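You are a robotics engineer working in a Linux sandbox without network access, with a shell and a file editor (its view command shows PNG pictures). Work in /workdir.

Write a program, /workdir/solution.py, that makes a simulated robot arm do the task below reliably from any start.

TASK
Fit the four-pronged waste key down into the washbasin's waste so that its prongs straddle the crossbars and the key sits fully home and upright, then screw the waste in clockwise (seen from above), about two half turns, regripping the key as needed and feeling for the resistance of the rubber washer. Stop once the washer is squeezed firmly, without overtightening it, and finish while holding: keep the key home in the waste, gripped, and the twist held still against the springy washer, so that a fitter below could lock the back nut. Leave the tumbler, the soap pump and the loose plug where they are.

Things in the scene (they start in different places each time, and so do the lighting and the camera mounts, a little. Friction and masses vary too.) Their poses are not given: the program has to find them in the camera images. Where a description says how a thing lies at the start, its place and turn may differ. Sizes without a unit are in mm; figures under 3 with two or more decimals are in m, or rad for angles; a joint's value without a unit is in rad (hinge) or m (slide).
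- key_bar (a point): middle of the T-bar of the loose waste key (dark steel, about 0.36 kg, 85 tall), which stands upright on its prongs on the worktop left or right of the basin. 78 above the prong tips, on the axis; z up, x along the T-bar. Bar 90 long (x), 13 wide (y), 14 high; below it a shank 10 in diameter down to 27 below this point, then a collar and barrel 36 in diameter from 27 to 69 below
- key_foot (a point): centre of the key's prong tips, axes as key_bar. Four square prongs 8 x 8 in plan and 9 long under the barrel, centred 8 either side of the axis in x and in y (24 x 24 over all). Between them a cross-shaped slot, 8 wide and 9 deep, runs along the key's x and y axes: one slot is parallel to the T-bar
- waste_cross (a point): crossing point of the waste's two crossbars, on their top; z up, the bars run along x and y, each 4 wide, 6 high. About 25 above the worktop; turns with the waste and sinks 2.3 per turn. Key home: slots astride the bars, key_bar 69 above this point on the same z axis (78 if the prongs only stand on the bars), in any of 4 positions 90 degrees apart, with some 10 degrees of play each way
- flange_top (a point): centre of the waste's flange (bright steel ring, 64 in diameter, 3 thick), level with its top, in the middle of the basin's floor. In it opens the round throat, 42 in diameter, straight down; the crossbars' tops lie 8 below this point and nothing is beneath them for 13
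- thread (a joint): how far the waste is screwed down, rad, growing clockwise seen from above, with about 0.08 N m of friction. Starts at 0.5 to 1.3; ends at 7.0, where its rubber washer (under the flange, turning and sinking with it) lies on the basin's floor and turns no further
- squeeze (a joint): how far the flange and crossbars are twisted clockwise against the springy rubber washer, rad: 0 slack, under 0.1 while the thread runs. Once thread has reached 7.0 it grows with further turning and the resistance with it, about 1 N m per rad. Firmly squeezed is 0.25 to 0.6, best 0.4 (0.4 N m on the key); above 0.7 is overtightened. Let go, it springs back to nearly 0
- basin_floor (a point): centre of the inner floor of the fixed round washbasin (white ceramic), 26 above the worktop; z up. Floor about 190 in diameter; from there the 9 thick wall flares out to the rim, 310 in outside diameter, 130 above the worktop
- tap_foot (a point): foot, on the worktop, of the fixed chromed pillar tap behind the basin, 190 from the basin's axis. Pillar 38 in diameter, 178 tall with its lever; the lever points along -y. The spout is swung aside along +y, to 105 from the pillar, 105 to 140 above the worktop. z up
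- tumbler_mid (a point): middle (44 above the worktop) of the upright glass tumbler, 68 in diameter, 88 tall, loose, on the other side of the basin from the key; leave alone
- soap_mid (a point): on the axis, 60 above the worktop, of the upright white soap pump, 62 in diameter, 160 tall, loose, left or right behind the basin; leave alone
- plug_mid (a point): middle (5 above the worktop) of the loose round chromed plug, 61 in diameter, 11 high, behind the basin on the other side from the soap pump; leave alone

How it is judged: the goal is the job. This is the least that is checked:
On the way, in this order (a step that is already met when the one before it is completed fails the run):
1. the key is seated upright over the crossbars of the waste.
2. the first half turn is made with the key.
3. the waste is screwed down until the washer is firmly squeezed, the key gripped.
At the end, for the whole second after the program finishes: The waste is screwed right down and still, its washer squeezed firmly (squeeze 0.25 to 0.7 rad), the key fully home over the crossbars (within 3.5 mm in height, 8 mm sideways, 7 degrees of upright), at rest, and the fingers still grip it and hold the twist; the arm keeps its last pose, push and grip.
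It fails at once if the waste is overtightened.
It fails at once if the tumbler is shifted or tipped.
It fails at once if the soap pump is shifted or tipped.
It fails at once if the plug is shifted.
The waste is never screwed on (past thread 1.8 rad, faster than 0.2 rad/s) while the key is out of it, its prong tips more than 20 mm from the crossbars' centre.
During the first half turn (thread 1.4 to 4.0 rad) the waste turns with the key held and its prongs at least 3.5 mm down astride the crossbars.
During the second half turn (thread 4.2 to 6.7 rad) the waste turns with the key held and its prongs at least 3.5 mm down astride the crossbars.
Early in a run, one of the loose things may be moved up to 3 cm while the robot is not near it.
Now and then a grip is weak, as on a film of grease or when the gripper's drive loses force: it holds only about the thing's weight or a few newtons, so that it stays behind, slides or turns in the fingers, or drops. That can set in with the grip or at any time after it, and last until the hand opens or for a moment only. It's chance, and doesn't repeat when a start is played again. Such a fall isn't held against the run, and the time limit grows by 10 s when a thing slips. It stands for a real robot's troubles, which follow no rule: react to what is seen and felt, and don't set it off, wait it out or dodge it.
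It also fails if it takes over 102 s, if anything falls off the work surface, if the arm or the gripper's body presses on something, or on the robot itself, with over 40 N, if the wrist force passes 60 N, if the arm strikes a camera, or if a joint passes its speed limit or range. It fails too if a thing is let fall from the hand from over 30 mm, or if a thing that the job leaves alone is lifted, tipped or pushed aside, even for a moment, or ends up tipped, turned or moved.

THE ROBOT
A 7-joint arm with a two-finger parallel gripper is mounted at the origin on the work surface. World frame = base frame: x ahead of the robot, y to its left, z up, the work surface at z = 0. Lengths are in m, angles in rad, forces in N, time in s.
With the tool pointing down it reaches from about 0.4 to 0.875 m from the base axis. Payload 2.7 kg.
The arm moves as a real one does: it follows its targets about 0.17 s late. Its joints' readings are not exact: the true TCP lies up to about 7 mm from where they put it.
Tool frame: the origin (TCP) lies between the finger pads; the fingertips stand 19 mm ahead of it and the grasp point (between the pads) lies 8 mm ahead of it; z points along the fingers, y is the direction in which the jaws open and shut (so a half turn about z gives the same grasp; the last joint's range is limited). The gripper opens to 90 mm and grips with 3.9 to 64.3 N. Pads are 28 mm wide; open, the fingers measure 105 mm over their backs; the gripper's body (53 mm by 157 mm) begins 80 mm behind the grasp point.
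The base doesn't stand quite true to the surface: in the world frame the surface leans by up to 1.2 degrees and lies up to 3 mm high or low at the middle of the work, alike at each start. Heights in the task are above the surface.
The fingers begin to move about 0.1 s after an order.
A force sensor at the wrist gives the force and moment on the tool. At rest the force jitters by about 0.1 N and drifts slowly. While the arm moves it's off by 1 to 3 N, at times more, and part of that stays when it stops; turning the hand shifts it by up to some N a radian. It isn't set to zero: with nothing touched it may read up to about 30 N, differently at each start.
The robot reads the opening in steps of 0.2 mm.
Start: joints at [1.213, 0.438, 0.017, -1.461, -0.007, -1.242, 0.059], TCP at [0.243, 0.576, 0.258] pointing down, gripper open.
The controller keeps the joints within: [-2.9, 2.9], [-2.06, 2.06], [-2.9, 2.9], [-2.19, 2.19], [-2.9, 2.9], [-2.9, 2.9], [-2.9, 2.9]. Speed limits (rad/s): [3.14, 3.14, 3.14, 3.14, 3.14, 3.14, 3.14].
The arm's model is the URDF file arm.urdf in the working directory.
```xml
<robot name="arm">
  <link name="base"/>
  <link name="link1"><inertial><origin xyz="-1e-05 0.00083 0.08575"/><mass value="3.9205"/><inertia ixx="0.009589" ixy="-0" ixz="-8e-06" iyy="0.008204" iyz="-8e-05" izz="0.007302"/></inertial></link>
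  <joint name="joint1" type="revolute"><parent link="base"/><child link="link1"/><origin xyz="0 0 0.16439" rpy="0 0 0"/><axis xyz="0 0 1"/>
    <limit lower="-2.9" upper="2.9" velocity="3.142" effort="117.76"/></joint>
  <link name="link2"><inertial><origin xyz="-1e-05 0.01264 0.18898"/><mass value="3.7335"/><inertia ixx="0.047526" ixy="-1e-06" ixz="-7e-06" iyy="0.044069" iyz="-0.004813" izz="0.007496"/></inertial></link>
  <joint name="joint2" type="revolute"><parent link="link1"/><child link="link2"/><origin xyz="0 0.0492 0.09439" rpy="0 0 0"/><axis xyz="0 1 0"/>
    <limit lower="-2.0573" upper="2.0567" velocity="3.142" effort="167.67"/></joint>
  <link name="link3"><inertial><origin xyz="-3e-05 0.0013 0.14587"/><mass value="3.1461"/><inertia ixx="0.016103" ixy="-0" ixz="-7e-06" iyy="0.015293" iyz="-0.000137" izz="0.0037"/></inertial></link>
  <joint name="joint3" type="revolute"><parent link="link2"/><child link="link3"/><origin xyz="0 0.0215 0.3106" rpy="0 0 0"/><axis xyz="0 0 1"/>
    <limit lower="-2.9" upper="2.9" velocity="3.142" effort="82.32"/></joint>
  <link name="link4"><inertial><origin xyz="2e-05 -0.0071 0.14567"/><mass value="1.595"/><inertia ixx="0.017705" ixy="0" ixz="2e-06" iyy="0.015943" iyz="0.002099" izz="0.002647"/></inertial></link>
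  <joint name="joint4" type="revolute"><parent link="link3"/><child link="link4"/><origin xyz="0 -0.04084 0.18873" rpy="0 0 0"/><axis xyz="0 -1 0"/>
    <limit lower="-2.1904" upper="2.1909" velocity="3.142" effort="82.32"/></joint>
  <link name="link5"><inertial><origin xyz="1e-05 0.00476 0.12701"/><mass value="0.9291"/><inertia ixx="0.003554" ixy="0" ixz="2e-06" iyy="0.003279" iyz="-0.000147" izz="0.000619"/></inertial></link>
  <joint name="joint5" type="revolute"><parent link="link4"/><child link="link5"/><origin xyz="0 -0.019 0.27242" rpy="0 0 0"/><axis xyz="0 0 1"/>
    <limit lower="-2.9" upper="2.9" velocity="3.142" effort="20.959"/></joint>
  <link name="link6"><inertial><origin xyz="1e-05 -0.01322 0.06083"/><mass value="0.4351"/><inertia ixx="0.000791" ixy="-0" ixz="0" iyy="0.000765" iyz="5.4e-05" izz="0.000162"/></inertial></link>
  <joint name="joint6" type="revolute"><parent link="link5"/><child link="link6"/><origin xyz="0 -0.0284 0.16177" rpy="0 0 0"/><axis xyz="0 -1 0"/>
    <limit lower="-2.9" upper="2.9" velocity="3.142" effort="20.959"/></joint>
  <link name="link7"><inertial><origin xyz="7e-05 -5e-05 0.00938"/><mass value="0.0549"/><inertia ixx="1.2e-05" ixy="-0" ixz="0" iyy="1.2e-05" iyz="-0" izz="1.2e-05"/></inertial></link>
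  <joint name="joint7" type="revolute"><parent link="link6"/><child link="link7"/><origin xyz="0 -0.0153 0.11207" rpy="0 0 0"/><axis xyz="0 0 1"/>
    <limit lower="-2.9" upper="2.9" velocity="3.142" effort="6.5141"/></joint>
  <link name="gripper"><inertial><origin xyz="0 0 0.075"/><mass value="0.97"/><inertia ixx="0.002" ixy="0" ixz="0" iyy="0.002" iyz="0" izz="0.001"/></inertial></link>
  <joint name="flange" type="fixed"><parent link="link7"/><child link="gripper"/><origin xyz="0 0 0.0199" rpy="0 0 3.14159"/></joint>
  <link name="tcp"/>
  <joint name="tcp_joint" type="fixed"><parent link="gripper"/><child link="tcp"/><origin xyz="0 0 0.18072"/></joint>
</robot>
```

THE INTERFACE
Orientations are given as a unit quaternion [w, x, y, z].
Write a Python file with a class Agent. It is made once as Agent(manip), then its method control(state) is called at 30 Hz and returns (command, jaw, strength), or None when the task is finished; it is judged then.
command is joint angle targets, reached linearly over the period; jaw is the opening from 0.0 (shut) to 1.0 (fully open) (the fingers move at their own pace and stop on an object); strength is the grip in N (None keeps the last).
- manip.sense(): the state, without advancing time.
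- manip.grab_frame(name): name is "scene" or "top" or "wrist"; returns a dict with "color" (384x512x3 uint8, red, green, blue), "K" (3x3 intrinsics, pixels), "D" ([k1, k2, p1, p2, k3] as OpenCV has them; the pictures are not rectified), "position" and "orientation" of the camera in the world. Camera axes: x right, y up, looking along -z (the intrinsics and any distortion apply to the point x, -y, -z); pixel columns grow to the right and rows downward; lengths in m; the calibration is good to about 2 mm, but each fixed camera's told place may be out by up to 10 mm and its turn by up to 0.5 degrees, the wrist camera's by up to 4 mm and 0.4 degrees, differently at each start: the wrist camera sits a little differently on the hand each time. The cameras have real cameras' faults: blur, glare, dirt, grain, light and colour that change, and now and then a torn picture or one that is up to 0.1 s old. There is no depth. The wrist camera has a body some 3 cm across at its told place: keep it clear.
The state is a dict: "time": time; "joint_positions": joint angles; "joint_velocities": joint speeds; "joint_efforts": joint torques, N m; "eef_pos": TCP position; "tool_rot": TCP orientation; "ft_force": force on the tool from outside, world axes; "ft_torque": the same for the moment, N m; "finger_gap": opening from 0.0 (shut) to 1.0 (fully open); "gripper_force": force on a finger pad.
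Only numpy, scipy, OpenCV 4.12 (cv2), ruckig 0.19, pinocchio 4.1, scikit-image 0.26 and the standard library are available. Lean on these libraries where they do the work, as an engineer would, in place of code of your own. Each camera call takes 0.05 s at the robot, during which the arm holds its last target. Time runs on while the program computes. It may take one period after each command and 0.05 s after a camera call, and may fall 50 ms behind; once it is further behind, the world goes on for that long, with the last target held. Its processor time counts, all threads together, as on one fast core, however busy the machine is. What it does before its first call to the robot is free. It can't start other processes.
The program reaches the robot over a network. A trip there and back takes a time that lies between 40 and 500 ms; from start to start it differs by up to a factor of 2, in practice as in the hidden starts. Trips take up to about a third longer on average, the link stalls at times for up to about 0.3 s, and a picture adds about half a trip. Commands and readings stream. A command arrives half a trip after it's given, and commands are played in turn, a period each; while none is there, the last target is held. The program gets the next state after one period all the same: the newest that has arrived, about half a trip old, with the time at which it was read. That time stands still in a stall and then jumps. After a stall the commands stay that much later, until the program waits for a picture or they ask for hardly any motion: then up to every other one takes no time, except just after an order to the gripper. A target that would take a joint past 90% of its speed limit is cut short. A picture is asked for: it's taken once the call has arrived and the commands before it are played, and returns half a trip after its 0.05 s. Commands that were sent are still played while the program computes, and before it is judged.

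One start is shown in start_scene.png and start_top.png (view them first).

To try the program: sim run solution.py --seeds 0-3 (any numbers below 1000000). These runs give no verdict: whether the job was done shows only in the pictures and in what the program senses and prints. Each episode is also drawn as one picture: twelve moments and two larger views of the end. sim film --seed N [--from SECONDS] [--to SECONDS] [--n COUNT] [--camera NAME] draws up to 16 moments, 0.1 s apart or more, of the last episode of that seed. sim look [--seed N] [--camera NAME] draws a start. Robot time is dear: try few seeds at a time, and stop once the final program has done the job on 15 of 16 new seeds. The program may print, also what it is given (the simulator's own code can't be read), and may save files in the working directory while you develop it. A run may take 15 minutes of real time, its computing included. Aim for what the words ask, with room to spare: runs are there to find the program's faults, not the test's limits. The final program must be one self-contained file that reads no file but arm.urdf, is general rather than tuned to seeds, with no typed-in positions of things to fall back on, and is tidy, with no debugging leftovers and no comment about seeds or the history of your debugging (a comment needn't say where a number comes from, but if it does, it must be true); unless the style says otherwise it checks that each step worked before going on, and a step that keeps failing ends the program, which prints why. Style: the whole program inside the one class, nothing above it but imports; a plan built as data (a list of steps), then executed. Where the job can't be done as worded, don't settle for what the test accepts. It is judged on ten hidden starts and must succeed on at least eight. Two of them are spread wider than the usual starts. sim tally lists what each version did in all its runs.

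```bash
cd /workdir; ls -la; cat arm.urdf | head -50; sim --help; nproc
```

View /workdir/start_scene.png

View /workdir/start_top.png

```text
total 464
drwxr-xr-x  3 agent agent   4096 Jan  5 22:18 .
drwxr-xr-x 23 root  root    4096 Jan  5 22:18 ..
-rw-r--r--  1 agent agent   3460 Jan  1  1970 arm.urdf
drwxr-xr-x  2 agent agent   4096 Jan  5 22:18 pics
-rw-r--r--  1 agent agent 247361 Jan  1  1970 start_scene.png
-rw-r--r--  1 agent agent 207087 Jan  1  1970 start_top.png
<robot name="arm">
  <link name="base"/>
  <link name="link1"><inertial><origin xyz="-1e-05 0.00083 0.08575"/><mass value="3.9205"/><inertia ixx="0.009589" ixy="-0" ixz="-8e-06" iyy="0.008204" iyz="-8e-05" izz="0.007302"/></inertial></link>
  <joint name="joint1" type="revolute"><parent link="base"/><child link="link1"/><origin xyz="0 0 0.16439" rpy="0 0 0"/><axis xyz="0 0 1"/>
    <limit lower="-2.9" upper="2.9" velocity="3.142" effort="117.76"/></joint>
  <link name="link2"><inertial><origin xyz="-1e-05 0.01264 0.18898"/><mass value="3.7335"/><inertia ixx="0.047526" ixy="-1e-06" ixz="-7e-06" iyy="0.044069" iyz="-0.004813" izz="0.007496"/></inertial></link>
  <joint name="joint2" type="revolute"><parent link="link1"/><child link="link2"/><origin xyz="0 0.0492 0.09439" rpy="0 0 0"/><axis xyz="0 1 0"/>
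    <limit lower="-2.0573" upper="2.0567" velocity="3.142" effort="167.67"/></joint>
  <link name="link3"><inertial><origin xyz="-3e-05 0.0013 0.14587"/><mass value="3.1461"/><inertia ixx="0.016103" ixy="-0" ixz="-7e-06" iyy="0.015293" iyz="-0.000137" izz="0.0037"/></inertial></link>
  <joint name="joint3" type="revolute"><parent link="link2"/><child link="link3"/><origin xyz="0 0.0215 0.3106" rpy="0 0 0"/><axis xyz="0 0 1"/>
    <limit lower="-2.9" upper="2.9" velocity="3.142" effort="82.32"/></joint>
  <link name="link4"><inertial><origin xyz="2e-05 -0.0071 0.14567"/><mass value="1.595"/><inertia ixx="0.017705" ixy="0" ixz="2e-06" iyy="0.015943" iyz="0.002099" izz="0.002647"/></inertial></link>
  <joint name="joint4" type="revolute"><parent link="link3"/><child link="link4"/><origin xyz="0 -0.04084 0.18873" rpy="0 0 0"/><axis xyz="0 -1 0"/>
    <limit lower="-2.1904" upper="2.1909" velocity="3.142" effort="82.32"/></joint>
  <link name="link5"><inertial><origin xyz="1e-05 0.00476 0.12701"/><mass value="0.9291"/><inertia ixx="0.003554" ixy="0" ixz="2e-06" iyy="0.003279" iyz="-0.000147" izz="0.000619"/></inertial></link>
  <joint name="joint5" type="revolute"><parent link="link4"/><child link="link5"/><origin xyz="0 -0.019 0.27242" rpy="0 0 0"/><axis xyz="0 0 1"/>
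    <limit lower="-2.9" upper="2.9" velocity="3.142" effort="20.959"/></joint>
  <link name="link6"><inertial><origin xyz="1e-05 -0.01322 0.06083"/><mass value="0.4351"/><inertia ixx="0.000791" ixy="-0" ixz="0" iyy="0.000765" iyz="5.4e-05" izz="0.000162"/></inertial></link>
  <joint name="joint6" type="revolute"><parent link="link5"/><child link="link6"/><origin xyz="0 -0.0284 0.16177" rpy="0 0 0"/><axis xyz="0 -1 0"/>
    <limit lower="-2.9" upper="2.9" velocity="3.142" effort="20.959"/></joint>
  <link name="link7"><inertial><origin xyz="7e-05 -5e-05 0.00938"/><mass value="0.0549"/><inertia ixx="1.2e-05" ixy="-0" ixz="0" iyy="1.2e-05" iyz="-0" izz="1.2e-05"/></inertial></link>
  <joint name="joint7" type="revolute"><parent link="link6"/><child link="link7"/><origin xyz="0 -0.0153 0.11207" rpy="0 0 0"/><axis xyz="0 0 1"/>
    <limit lower="-2.9" upper="2.9" velocity="3.142" effort="6.5141"/></joint>
  <link name="gripper"><inertial><origin xyz="0 0 0.075"/><mass value="0.97"/><inertia ixx="0.002" ixy="0" ixz="0" iyy="0.002" iyz="0" izz="0.001"/></inertial></link>
  <joint name="flange" type="fixed"><parent link="link7"/><child link="gripper"/><origin xyz="0 0 0.0199" rpy="0 0 3.14159"/></joint>
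  <link name="tcp"/>
  <joint name="tcp_joint" type="fixed"><parent link="gripper"/><child link="tcp"/><origin xyz="0 0 0.18072"/></joint>
</robot>usage: sim [-h] {run,look,film,tally} ...

positional arguments:
  {run,look,film,tally}

options:
  -h, --help            show this help message and exit
4
```

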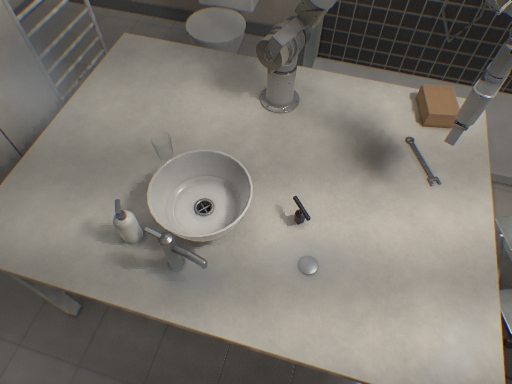

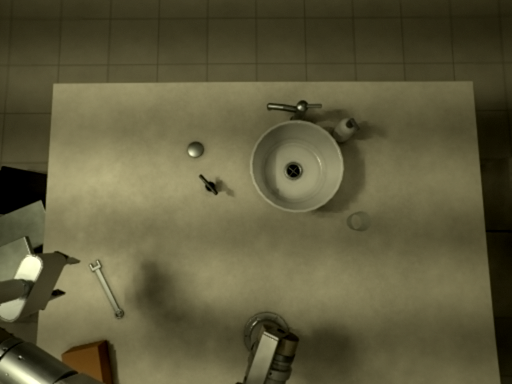

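```bash
cd /workdir; for c in run look film tally; do sim $c --help; done; ls pics; for s in 1 2 3; do sim look --seed $s; done; sim look --seed 1 --camera wrist; python3 -c "import cv2,pinocchio,ruckig;print(1)"; python3 -c "import matplotlib"
```

```text
usage: sim run [-h] [--seeds SEEDS] [--film] program

positional arguments:
  program

options:
  -h, --help     show this help message and exit
  --seeds SEEDS
  --film
usage: sim look [-h] [--seed SEED] [--camera CAMERA]

options:
  -h, --help       show this help message and exit
  --seed SEED
  --camera CAMERA
usage: sim film [-h] [--seed SEED] [--from START] [--to STOP] [--n N]
                [--camera CAMERA]

options:
  -h, --help       show this help message and exit
  --seed SEED
  --from START
  --to STOP
  --n N
  --camera CAMERA
usage: sim tally [-h] [program]

positional arguments:
  program

options:
  -h, --help  show this help message and exit
picture: /workdir/pics/look_1.png
picture: /workdir/pics/look_2.png
picture: /workdir/pics/look_3.png
picture: /workdir/pics/look_4.png
1
Traceback (most recent call last):
  File "<string>", line 1, in <module>
    import matplotlib
ModuleNotFoundError: No module named 'matplotlib'
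```

View /workdir/pics/look_1.png

View /workdir/pics/look_2.png

View /workdir/pics/look_3.png

View /workdir/pics/look_4.png

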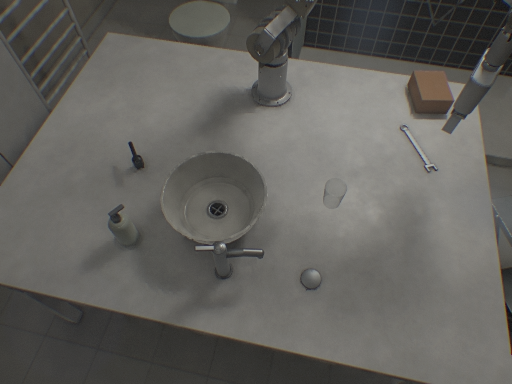

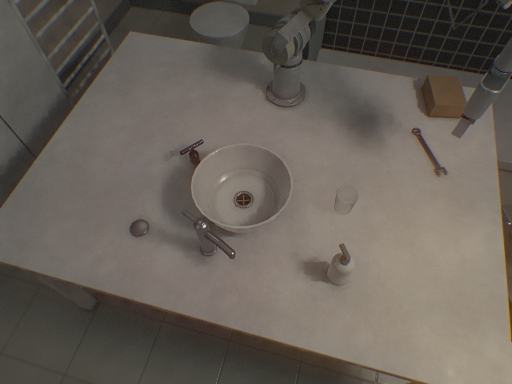

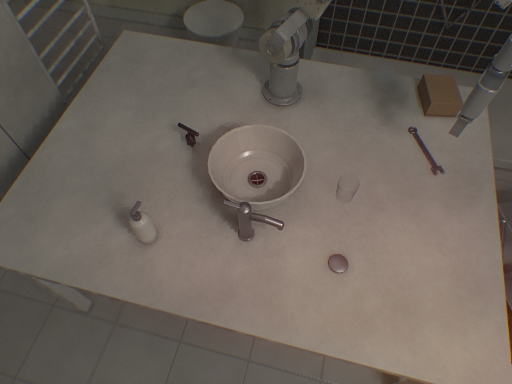

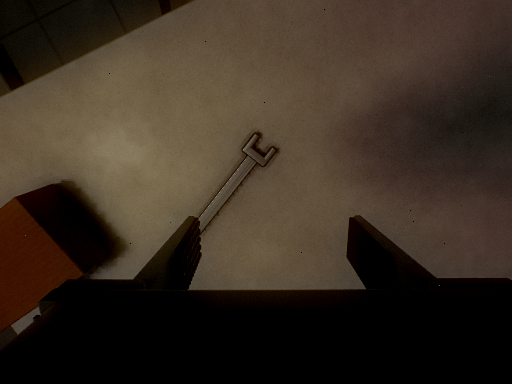

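```bash
cd /workdir; mkdir -p d; cat > probe.py <<'E'
import numpy as np, pickle, time, os
from scipy.spatial.transform import Rotation as R
np.set_printoptions(precision=4,suppress=True,linewidth=150)
class Agent:
    def __init__(s,m):
        s.m=m; s.n=0
    def control(s,st):
        s.n+=1
        if s.n==1:
            print(st); out={'st':st}
            for c in ['scene','top','wrist']:
                f=s.m.grab_frame(c); out[c]=f
                print(c,{k:v for k,v in f.items() if k!='color'}, s.m.sense()['time'])
            T=R.from_quat(st['tool_rot'],scalar_first=True)
            print(T.inv().apply(np.array(f['position'])-st['eef_pos']),(T.inv()*R.from_quat(f['orientation'],scalar_first=True)).as_matrix(), T.as_matrix())
            pickle.dump(out,open('d/start_%d.pkl'%(abs(hash(out['top']['color'].tobytes()))%100000),'wb'))
            s.q=st['joint_positions']
        if s.n<5: print(st['time'])
        if s.n>5: return None
        return s.q,1.0,None
E
time sim run probe.py --seeds 0-1; ls d
```

```text
seed 0: ran (2.74 s)
  peaks (forces smoothed over 0.04 s; joint_speed as a share of its limit): {'wrist_N': 0.02, 'joint_speed': 0.0}
  printed:
    {'time': 0.0, 'joint_positions': array([ 1.2131,  0.4393,  0.0166, -1.4623, -0.0073, -1.2418,  0.0585]), 'joint_velocities': array([-0.0022, -0.0009, -0.0021, -0.0008,  0.001 ,  0.005 ,  0.    ]), 'joint_efforts': array([  0.3638, -29.2024,  -0.9148,  11.2812,  -0.5138,  -0.0532,   0.0237]), 'eef_pos': array([0.2425, 0.5756, 0.2566]), 'tool_rot': array([ 0.0004,  0.8332,  0.553 , -0.0007]), 'ft_force': array([ 2.3355,  4.2159, -7.0442]), 'ft_torque': array([ 0.1016, -0.1346, -0.048 ]), 'gripper_force': 0.0, 'finger_gap': 0.9997656250000001}
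    scene {'K': array([[368.848 ,   0.    , 257.58  ],
           [  0.    , 368.7307, 191.2493],
           [  0.    ,   0.    ,   1.    ]]), 'D': array([ 0.0076, -0.0499, -0.0001, -0.0005,  0.0331]), 'position': array([1.0738, 0.1884, 1.0806]), 'orientation': array([0.5852, 0.165 , 0.2047, 0.7671])} 0.2667
    top {'K': array([[341.1413,   0.    , 255.5   ],
           [  0.    , 341.1413, 191.5   ],
           [  0.    ,   0.    ,   1.    ]]), 'D': array([-0.05,  0.06,  0.  ,  0.  ,  0.  ]), 'position': array([0.3622, 0.0233, 1.2092]), 'orientation': array([-0.7017, -0.0504,  0.0458,  0.7092])} 0.6333
    wrist {'K': array([[313.088,   0.   , 258.084],
           [  0.   , 312.728, 191.612],
           [  0.   ,   0.   ,   1.   ]]), 'D': array([-0.0546,  0.0603,  0.0001,  0.0009, -0.0196]), 'position': array([0.2585, 0.6459, 0.4169]), 'orientation': array([ 0.9732, -0.118 ,  0.0237, -0.1959])} 1.0583
    [ 0.0707 -0.0126 -0.1604] [[ 0.0015  0.9714  0.2373]
     [ 1.     -0.0014 -0.0006]
     [-0.0002  0.2373 -0.9714]] [[ 0.3884  0.9215 -0.0007]
     [ 0.9215 -0.3884 -0.0015]
     [-0.0017 -0.0001 -1.    ]]
    0.0
    1.1
    1.1333
    1.15
seed 1: ran (2.27 s)
  peaks (forces smoothed over 0.04 s; joint_speed as a share of its limit): {'wrist_N': 0.02, 'joint_speed': 0.0}
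  printed:
    {'time': 0.0, 'joint_positions': array([ 1.2131,  0.4393,  0.0166, -1.4623, -0.0073, -1.2418,  0.0585]), 'joint_velocities': array([-0.0019, -0.    ,  0.0024,  0.0013,  0.0013,  0.0033,  0.0007]), 'joint_efforts': array([  0.3672, -29.1768,  -0.9025,  11.3117,  -0.4911,  -0.0434,   0.0232]), 'eef_pos': array([0.2425, 0.5756, 0.2566]), 'tool_rot': array([ 0.0004,  0.8332,  0.553 , -0.0007]), 'ft_force': array([ 0.5524, -4.2137, -1.8217]), 'ft_torque': array([-0.0433,  0.0115, -0.0504]), 'gripper_force': 0.0, 'finger_gap': 0.9997656250000001}
    scene {'K': array([[368.848 ,   0.    , 257.58  ],
           [  0.    , 368.7307, 191.2493],
           [  0.    ,   0.    ,   1.    ]]), 'D': array([ 0.0076, -0.0499, -0.0001, -0.0005,  0.0331]), 'position': array([1.0794, 0.1662, 1.0398]), 'orientation': array([0.6028, 0.1715, 0.2046, 0.7519])} 0.1667
    top {'K': array([[341.1413,   0.    , 255.5   ],
           [  0.    , 341.1413, 191.5   ],
           [  0.    ,   0.    ,   1.    ]]), 'D': array([-0.05,  0.06,  0.  ,  0.  ,  0.  ]), 'position': array([0.3385, 0.0349, 1.2275]), 'orientation': array([-0.6978, -0.0554,  0.0468,  0.7126])} 0.4417
    wrist {'K': array([[313.088,   0.   , 258.084],
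           [  0.   , 312.728, 191.612],
           [  0.   ,   0.   ,   1.   ]]), 'D': array([-0.0546,  0.0603,  0.0001,  0.0009, -0.0196]), 'position': array([0.2585, 0.6459, 0.4169]), 'orientation': array([ 0.9732, -0.118 ,  0.0237, -0.1959])} 0.6667
    [ 0.0707 -0.0126 -0.1604] [[ 0.0015  0.9714  0.2373]
     [ 1.     -0.0014 -0.0006]
     [-0.0002  0.2373 -0.9714]] [[ 0.3884  0.9215 -0.0007]
     [ 0.9215 -0.3884 -0.0015]
     [-0.0017 -0.0001 -1.    ]]
    0.0
    0.7
    0.725
    0.7583
seed 0 drawn, picture: /workdir/pics/film_2_0.png
seed 1 drawn, picture: /workdir/pics/film_2_1.png
2 run
start_85390.pkl
start_9152.pkl

real	0m6.735s
user	0m0.048s
sys	0m0.004s
```

```bash
cd /workdir; for s in $(seq 10 33); do for c in top scene; do p=$(sim look --seed $s --camera $c | cut -d' ' -f2); mv $p d/look_${c}_$s.png; done; done
python3 -c "
import cv2,numpy as np
im=[cv2.imread(f'd/look_top_{s}.png')[50:330,70:450] for s in range(10,34)]
cv2.imwrite('m.png',np.vstack([np.hstack(im[i:i+4]) for i in range(0,24,4)]))"; sim tally
```

View /workdir/m.png

```text
version 1, probe.py: 2 runs, on seeds 0-1; peak wrist force 0 N, highest fall 0 mm, largest shift of a thing to be left alone 0 mm
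The program as it stands hasn't run.
```

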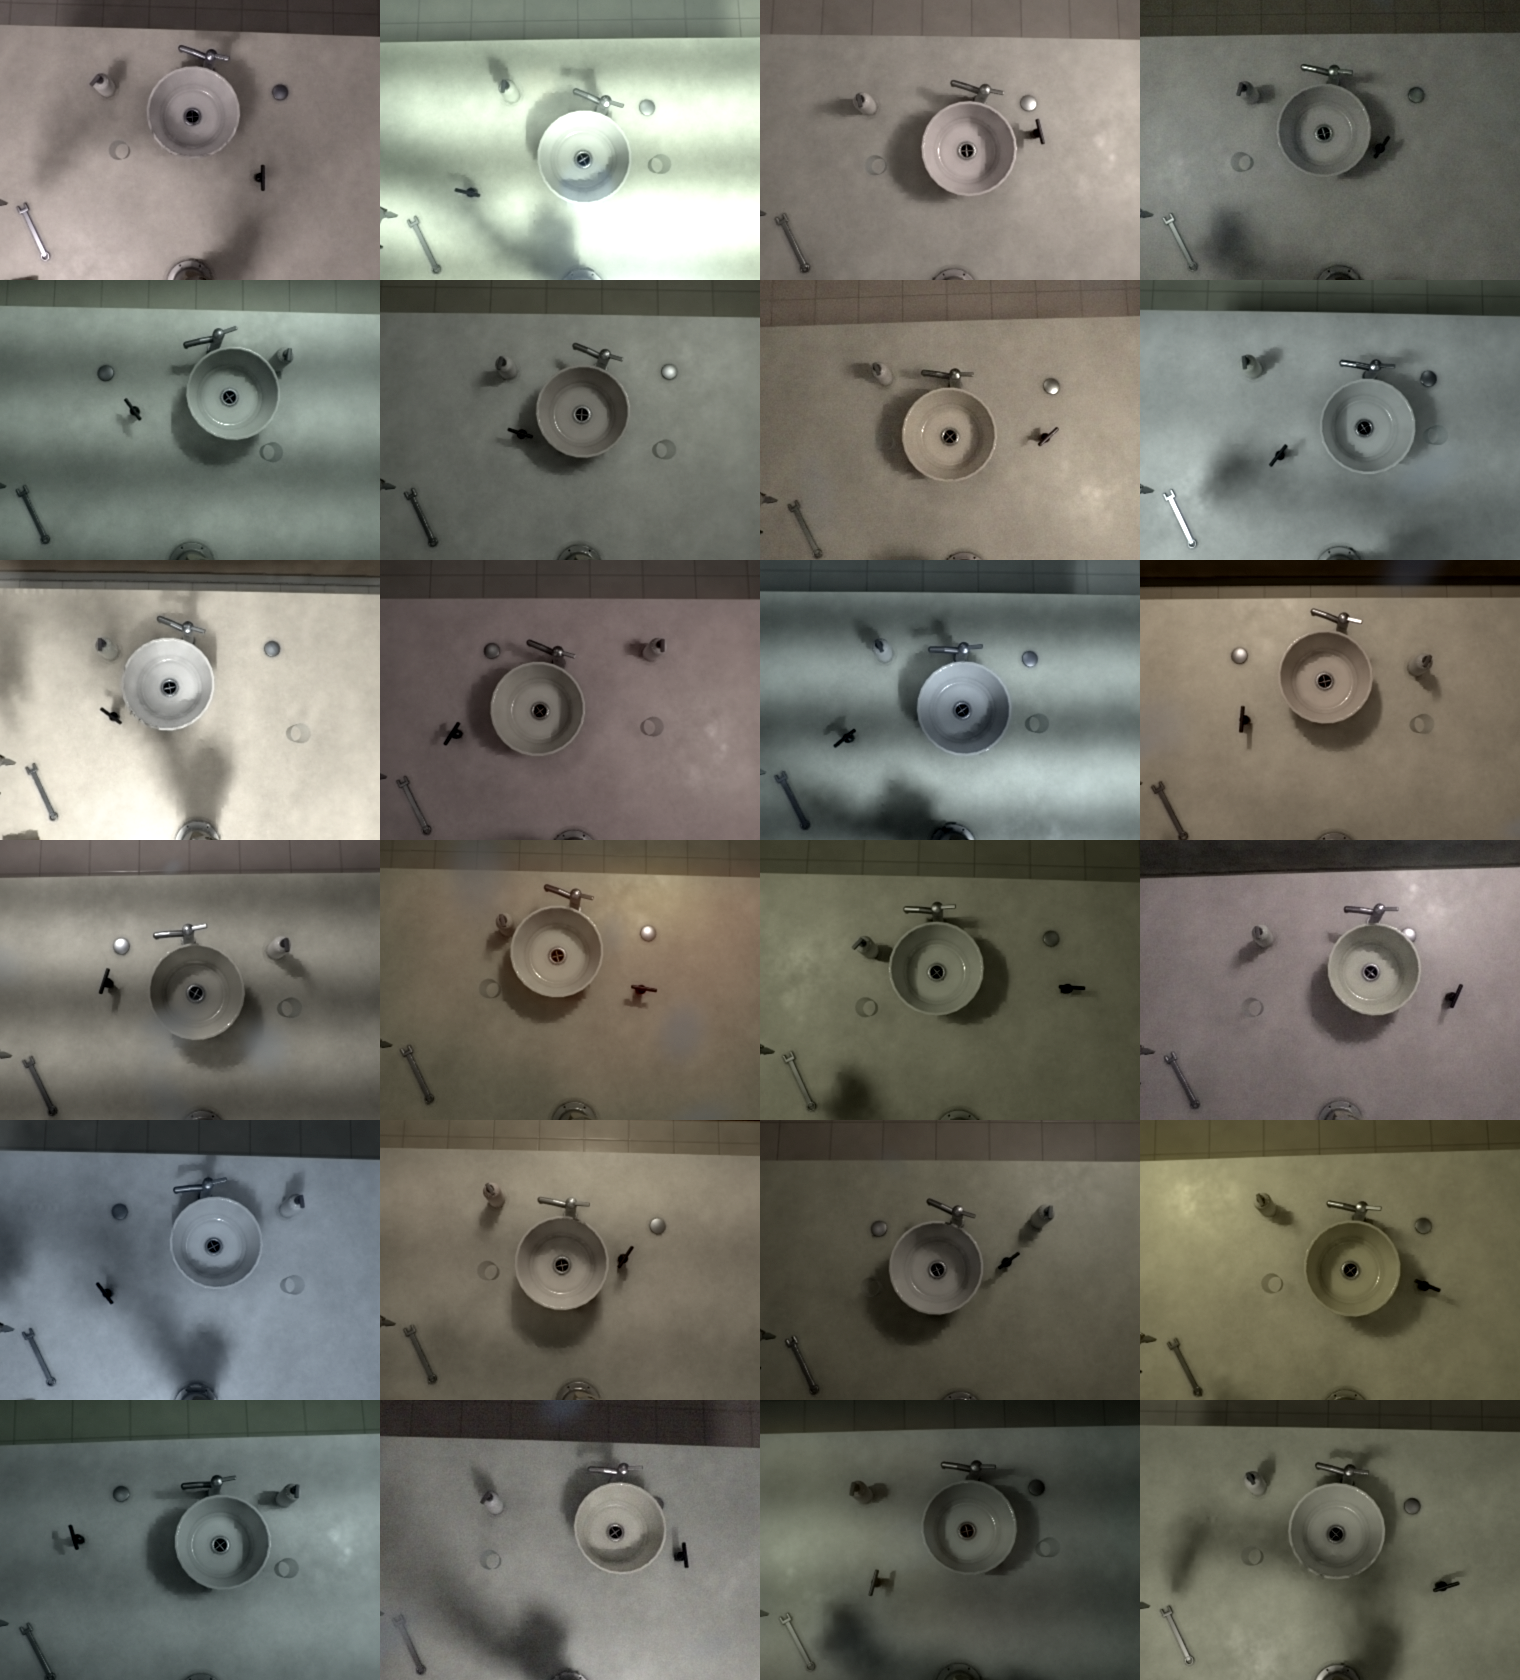

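```bash
cd /workdir; cat > base.py <<'E'
import cv2
import numpy as np
import pinocchio as pin
from ruckig import InputParameter, Ruckig, Trajectory
from scipy.ndimage import map_coordinates
from scipy.optimize import least_squares
from scipy.spatial.transform import Rotation
from skimage.feature import peak_local_max

class Base:
    DT = 1/30
    def __init__(self, manip):
        self.manip = manip
        self.model = pin.buildModelFromUrdf("arm.urdf")
        self.data = self.model.createData()
        self.tcp = self.model.getFrameId("tcp")
        self.jaw, self.strength = 1.0, 60.
        self.program = self.execute()
    def control(self, state):
        self.state = state
        return next(self.program, None)
    def begin(self):
        self.q = np.array(self.state["joint_positions"])
        t = pin.updateFramePlacement(self.model,self.data,self.tcp) if pin.forwardKinematics(self.model,self.data,self.q) is None else None
        self.pose = np.r_[t.translation, np.arctan2(t.rotation[1,0],t.rotation[0,0])]
    @staticmethod
    def down(yaw):
        c, s = np.cos(yaw), np.sin(yaw)
        return np.array([[c, s, 0], [s, -c, 0], [0, 0, -1.0]])
    def command(self, pose=None):
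        if pose is not None:
            self.pose = np.array(pose, float)
            q = self.q.copy(); free=[0,1,3,4,5,6]
            for _ in range(10):
                jac = pin.computeFrameJacobian(self.model, self.data, q, self.tcp, pin.LOCAL_WORLD_ALIGNED)[:, free]
                pin.framesForwardKinematics(self.model, self.data, q)
                now = self.data.oMf[self.tcp]
                err = np.r_[self.pose[:3]-now.translation, pin.log3(self.down(self.pose[3]) @ now.rotation.T)]
                if np.abs(err).max() < 1e-6: break
                q[free] += np.linalg.solve(jac.T@jac+1e-5*np.eye(6), jac.T@err)
                q = np.clip(q, self.model.lowerPositionLimit+.02, self.model.upperPositionLimit-.02)
            self.q = q
        return self.q, self.jaw, self.strength
    def move(self, goal, speed=.35, accel=.8):
        inp, traj = InputParameter(4), Trajectory(4)
        inp.current_position, inp.target_position = list(self.pose), list(goal)
        inp.max_velocity = [speed]*3+[1.8]
        inp.max_acceleration = [accel]*3+[5.]
        inp.max_jerk = [5*accel]*3+[25.]
        Ruckig(4).calculate(inp, traj)
        for t in np.arange(self.DT, traj.duration+self.DT, self.DT):
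            yield self.command(traj.at_time(min(t,traj.duration))[0])
    def wait(self, s):
        for _ in range(round(s/self.DT)): yield self.command()
    @staticmethod
    def make_view(f):
        g = f["color"].astype(np.float32).mean(2)
        return dict(grey=g, K=f["K"], D=f["D"], p=np.array(f["position"]), R=Rotation.from_quat(f["orientation"], scalar_first=True).as_matrix()*[1,-1,-1])
    @staticmethod
    def plan_view(view, corner, size, step, z):
        """row ~ y, col ~ x"""
        H = view["R"].T @ np.column_stack([[step,0,0],[0,step,0],np.r_[corner,z]-view["p"]])
        mx,my = cv2.initUndistortRectifyMap(view["K"], view["D"], np.linalg.inv(H), np.eye(3), size, cv2.CV_32FC1)
        return cv2.remap(np.log(view["grey"]+6), mx, my, cv2.INTER_LINEAR, borderMode=cv2.BORDER_REPLICATE)
    def spot_waste(self, view):
        corner,size,step=np.array([.25,-.55]),(240,367),.003
        floor = self.plan_view(view,corner,size,step,.03)
        rim = self.plan_view(view,corner,size,step,.13)
        y,x=np.mgrid[-55:56,-55:56]*step; r=np.hypot(x,y); a=np.arctan2(y,x)
        def ring(lo,hi):
            m=(r>=lo)&(r<hi); return m/m.sum()
        hole=cv2.filter2D(floor,-1,ring(.036,.06)-ring(0,.024))
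        g=cv2.Sobel(rim,-1,1,0)+1j*cv2.Sobel(rim,-1,0,1)
        e=g**2/(np.abs(g)**2+.3**2)
        band=ring(.144,.158)
        circ=cv2.filter2D(e.real,-1,band*np.cos(2*a))+cv2.filter2D(e.imag,-1,band*np.sin(2*a))
        sc=np.maximum(hole,0)*np.maximum(cv2.dilate(circ,np.ones((5,5))),0)
        _,best,_,at=cv2.minMaxLoc(sc)
        self.dbg=sc
        return corner+step*np.array(at),best
    def spot_keys(self, view, centre, half, step):
        corner=np.array(centre)-half; size=tuple((2*np.array(half)/step).astype(int).tolist())
        top=self.plan_view(view,corner,size,step,.08)
        low=self.plan_view(view,corner,size,step,.035)
        n=int(.07/step); y,x=np.mgrid[-n:n+1,-n:n+1]*step; r=np.hypot(x,y)
        def mean(im,m): return cv2.filter2D(im,-1,(m/m.sum()).astype(np.float32))
        barrel=mean(low,(r>.03)&(r<.042))-mean(low,r<.017)
        yaws=np.arange(18)*np.pi/18; scores=[]
        for yaw in yaws:
            u=x*np.cos(yaw)+y*np.sin(yaw); v=y*np.cos(yaw)-x*np.sin(yaw)
            c=[]
            for w in (u,-u):
                arm=(w>.022)&(w<.043)
                inside=mean(top,arm&(abs(v)<.005))
                for m in (arm&(abs(v-.016)<.004),arm&(abs(v+.016)<.004),(abs(w-.057)<.006)&(abs(v)<.006)):
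                    c.append(mean(top,m)-inside)
            c=np.array(c)
            scores.append(.5*c.mean(0)+.5*c.min(0))
        scores=np.array(scores)
        sc=np.minimum(scores.max(0),1.5*barrel)
        pk=peak_local_max(sc,min_distance=int(.04/step),num_peaks=6,exclude_border=False)
        return [(corner+step*np.array([c,r]),yaws[scores[:,r,c].argmax()],sc[r,c]) for r,c in pk]
E
cat > t1.py <<'E'
from base import *
import pickle,glob,time
np.set_printoptions(precision=3,suppress=True)
f=pickle.load(open(glob.glob('d/start*')[0],'rb'))['top']; b=Base(None)
for s in range(10,34):
    f['color']=cv2.imread(f'd/look_top_{s}.png')[...,::-1]; v=b.make_view(f); t=time.process_time()
    w,sc=b.spot_waste(v); pk=peak_local_max(b.dbg,min_distance=15,num_peaks=2)
    ks=b.spot_keys(v,[.55,0],[.3,.55],.003)
    print(s,w,'%.2f %.2f'%(sc,b.dbg[tuple(pk[1])]),' | '.join('%s d=%.2f %.2f'%(k[0],np.linalg.norm(k[0]-w),k[2]) for k in ks[:3]),'%.2f'%(time.process_time()-t))
E
python3 t1.py
```

```text
Traceback (most recent call last):
  File "/workdir/t1.py", line 4, in <module>
    f=pickle.load(open(glob.glob('d/start*')[0],'rb'))['top']; b=Base(None)
                                                                 ~~~~^^^^^^
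  File "/workdir/base.py", line 18, in __init__
    self.program = self.execute()
                   ^^^^^^^^^^^^
AttributeError: 'Base' object has no attribute 'execute'
```

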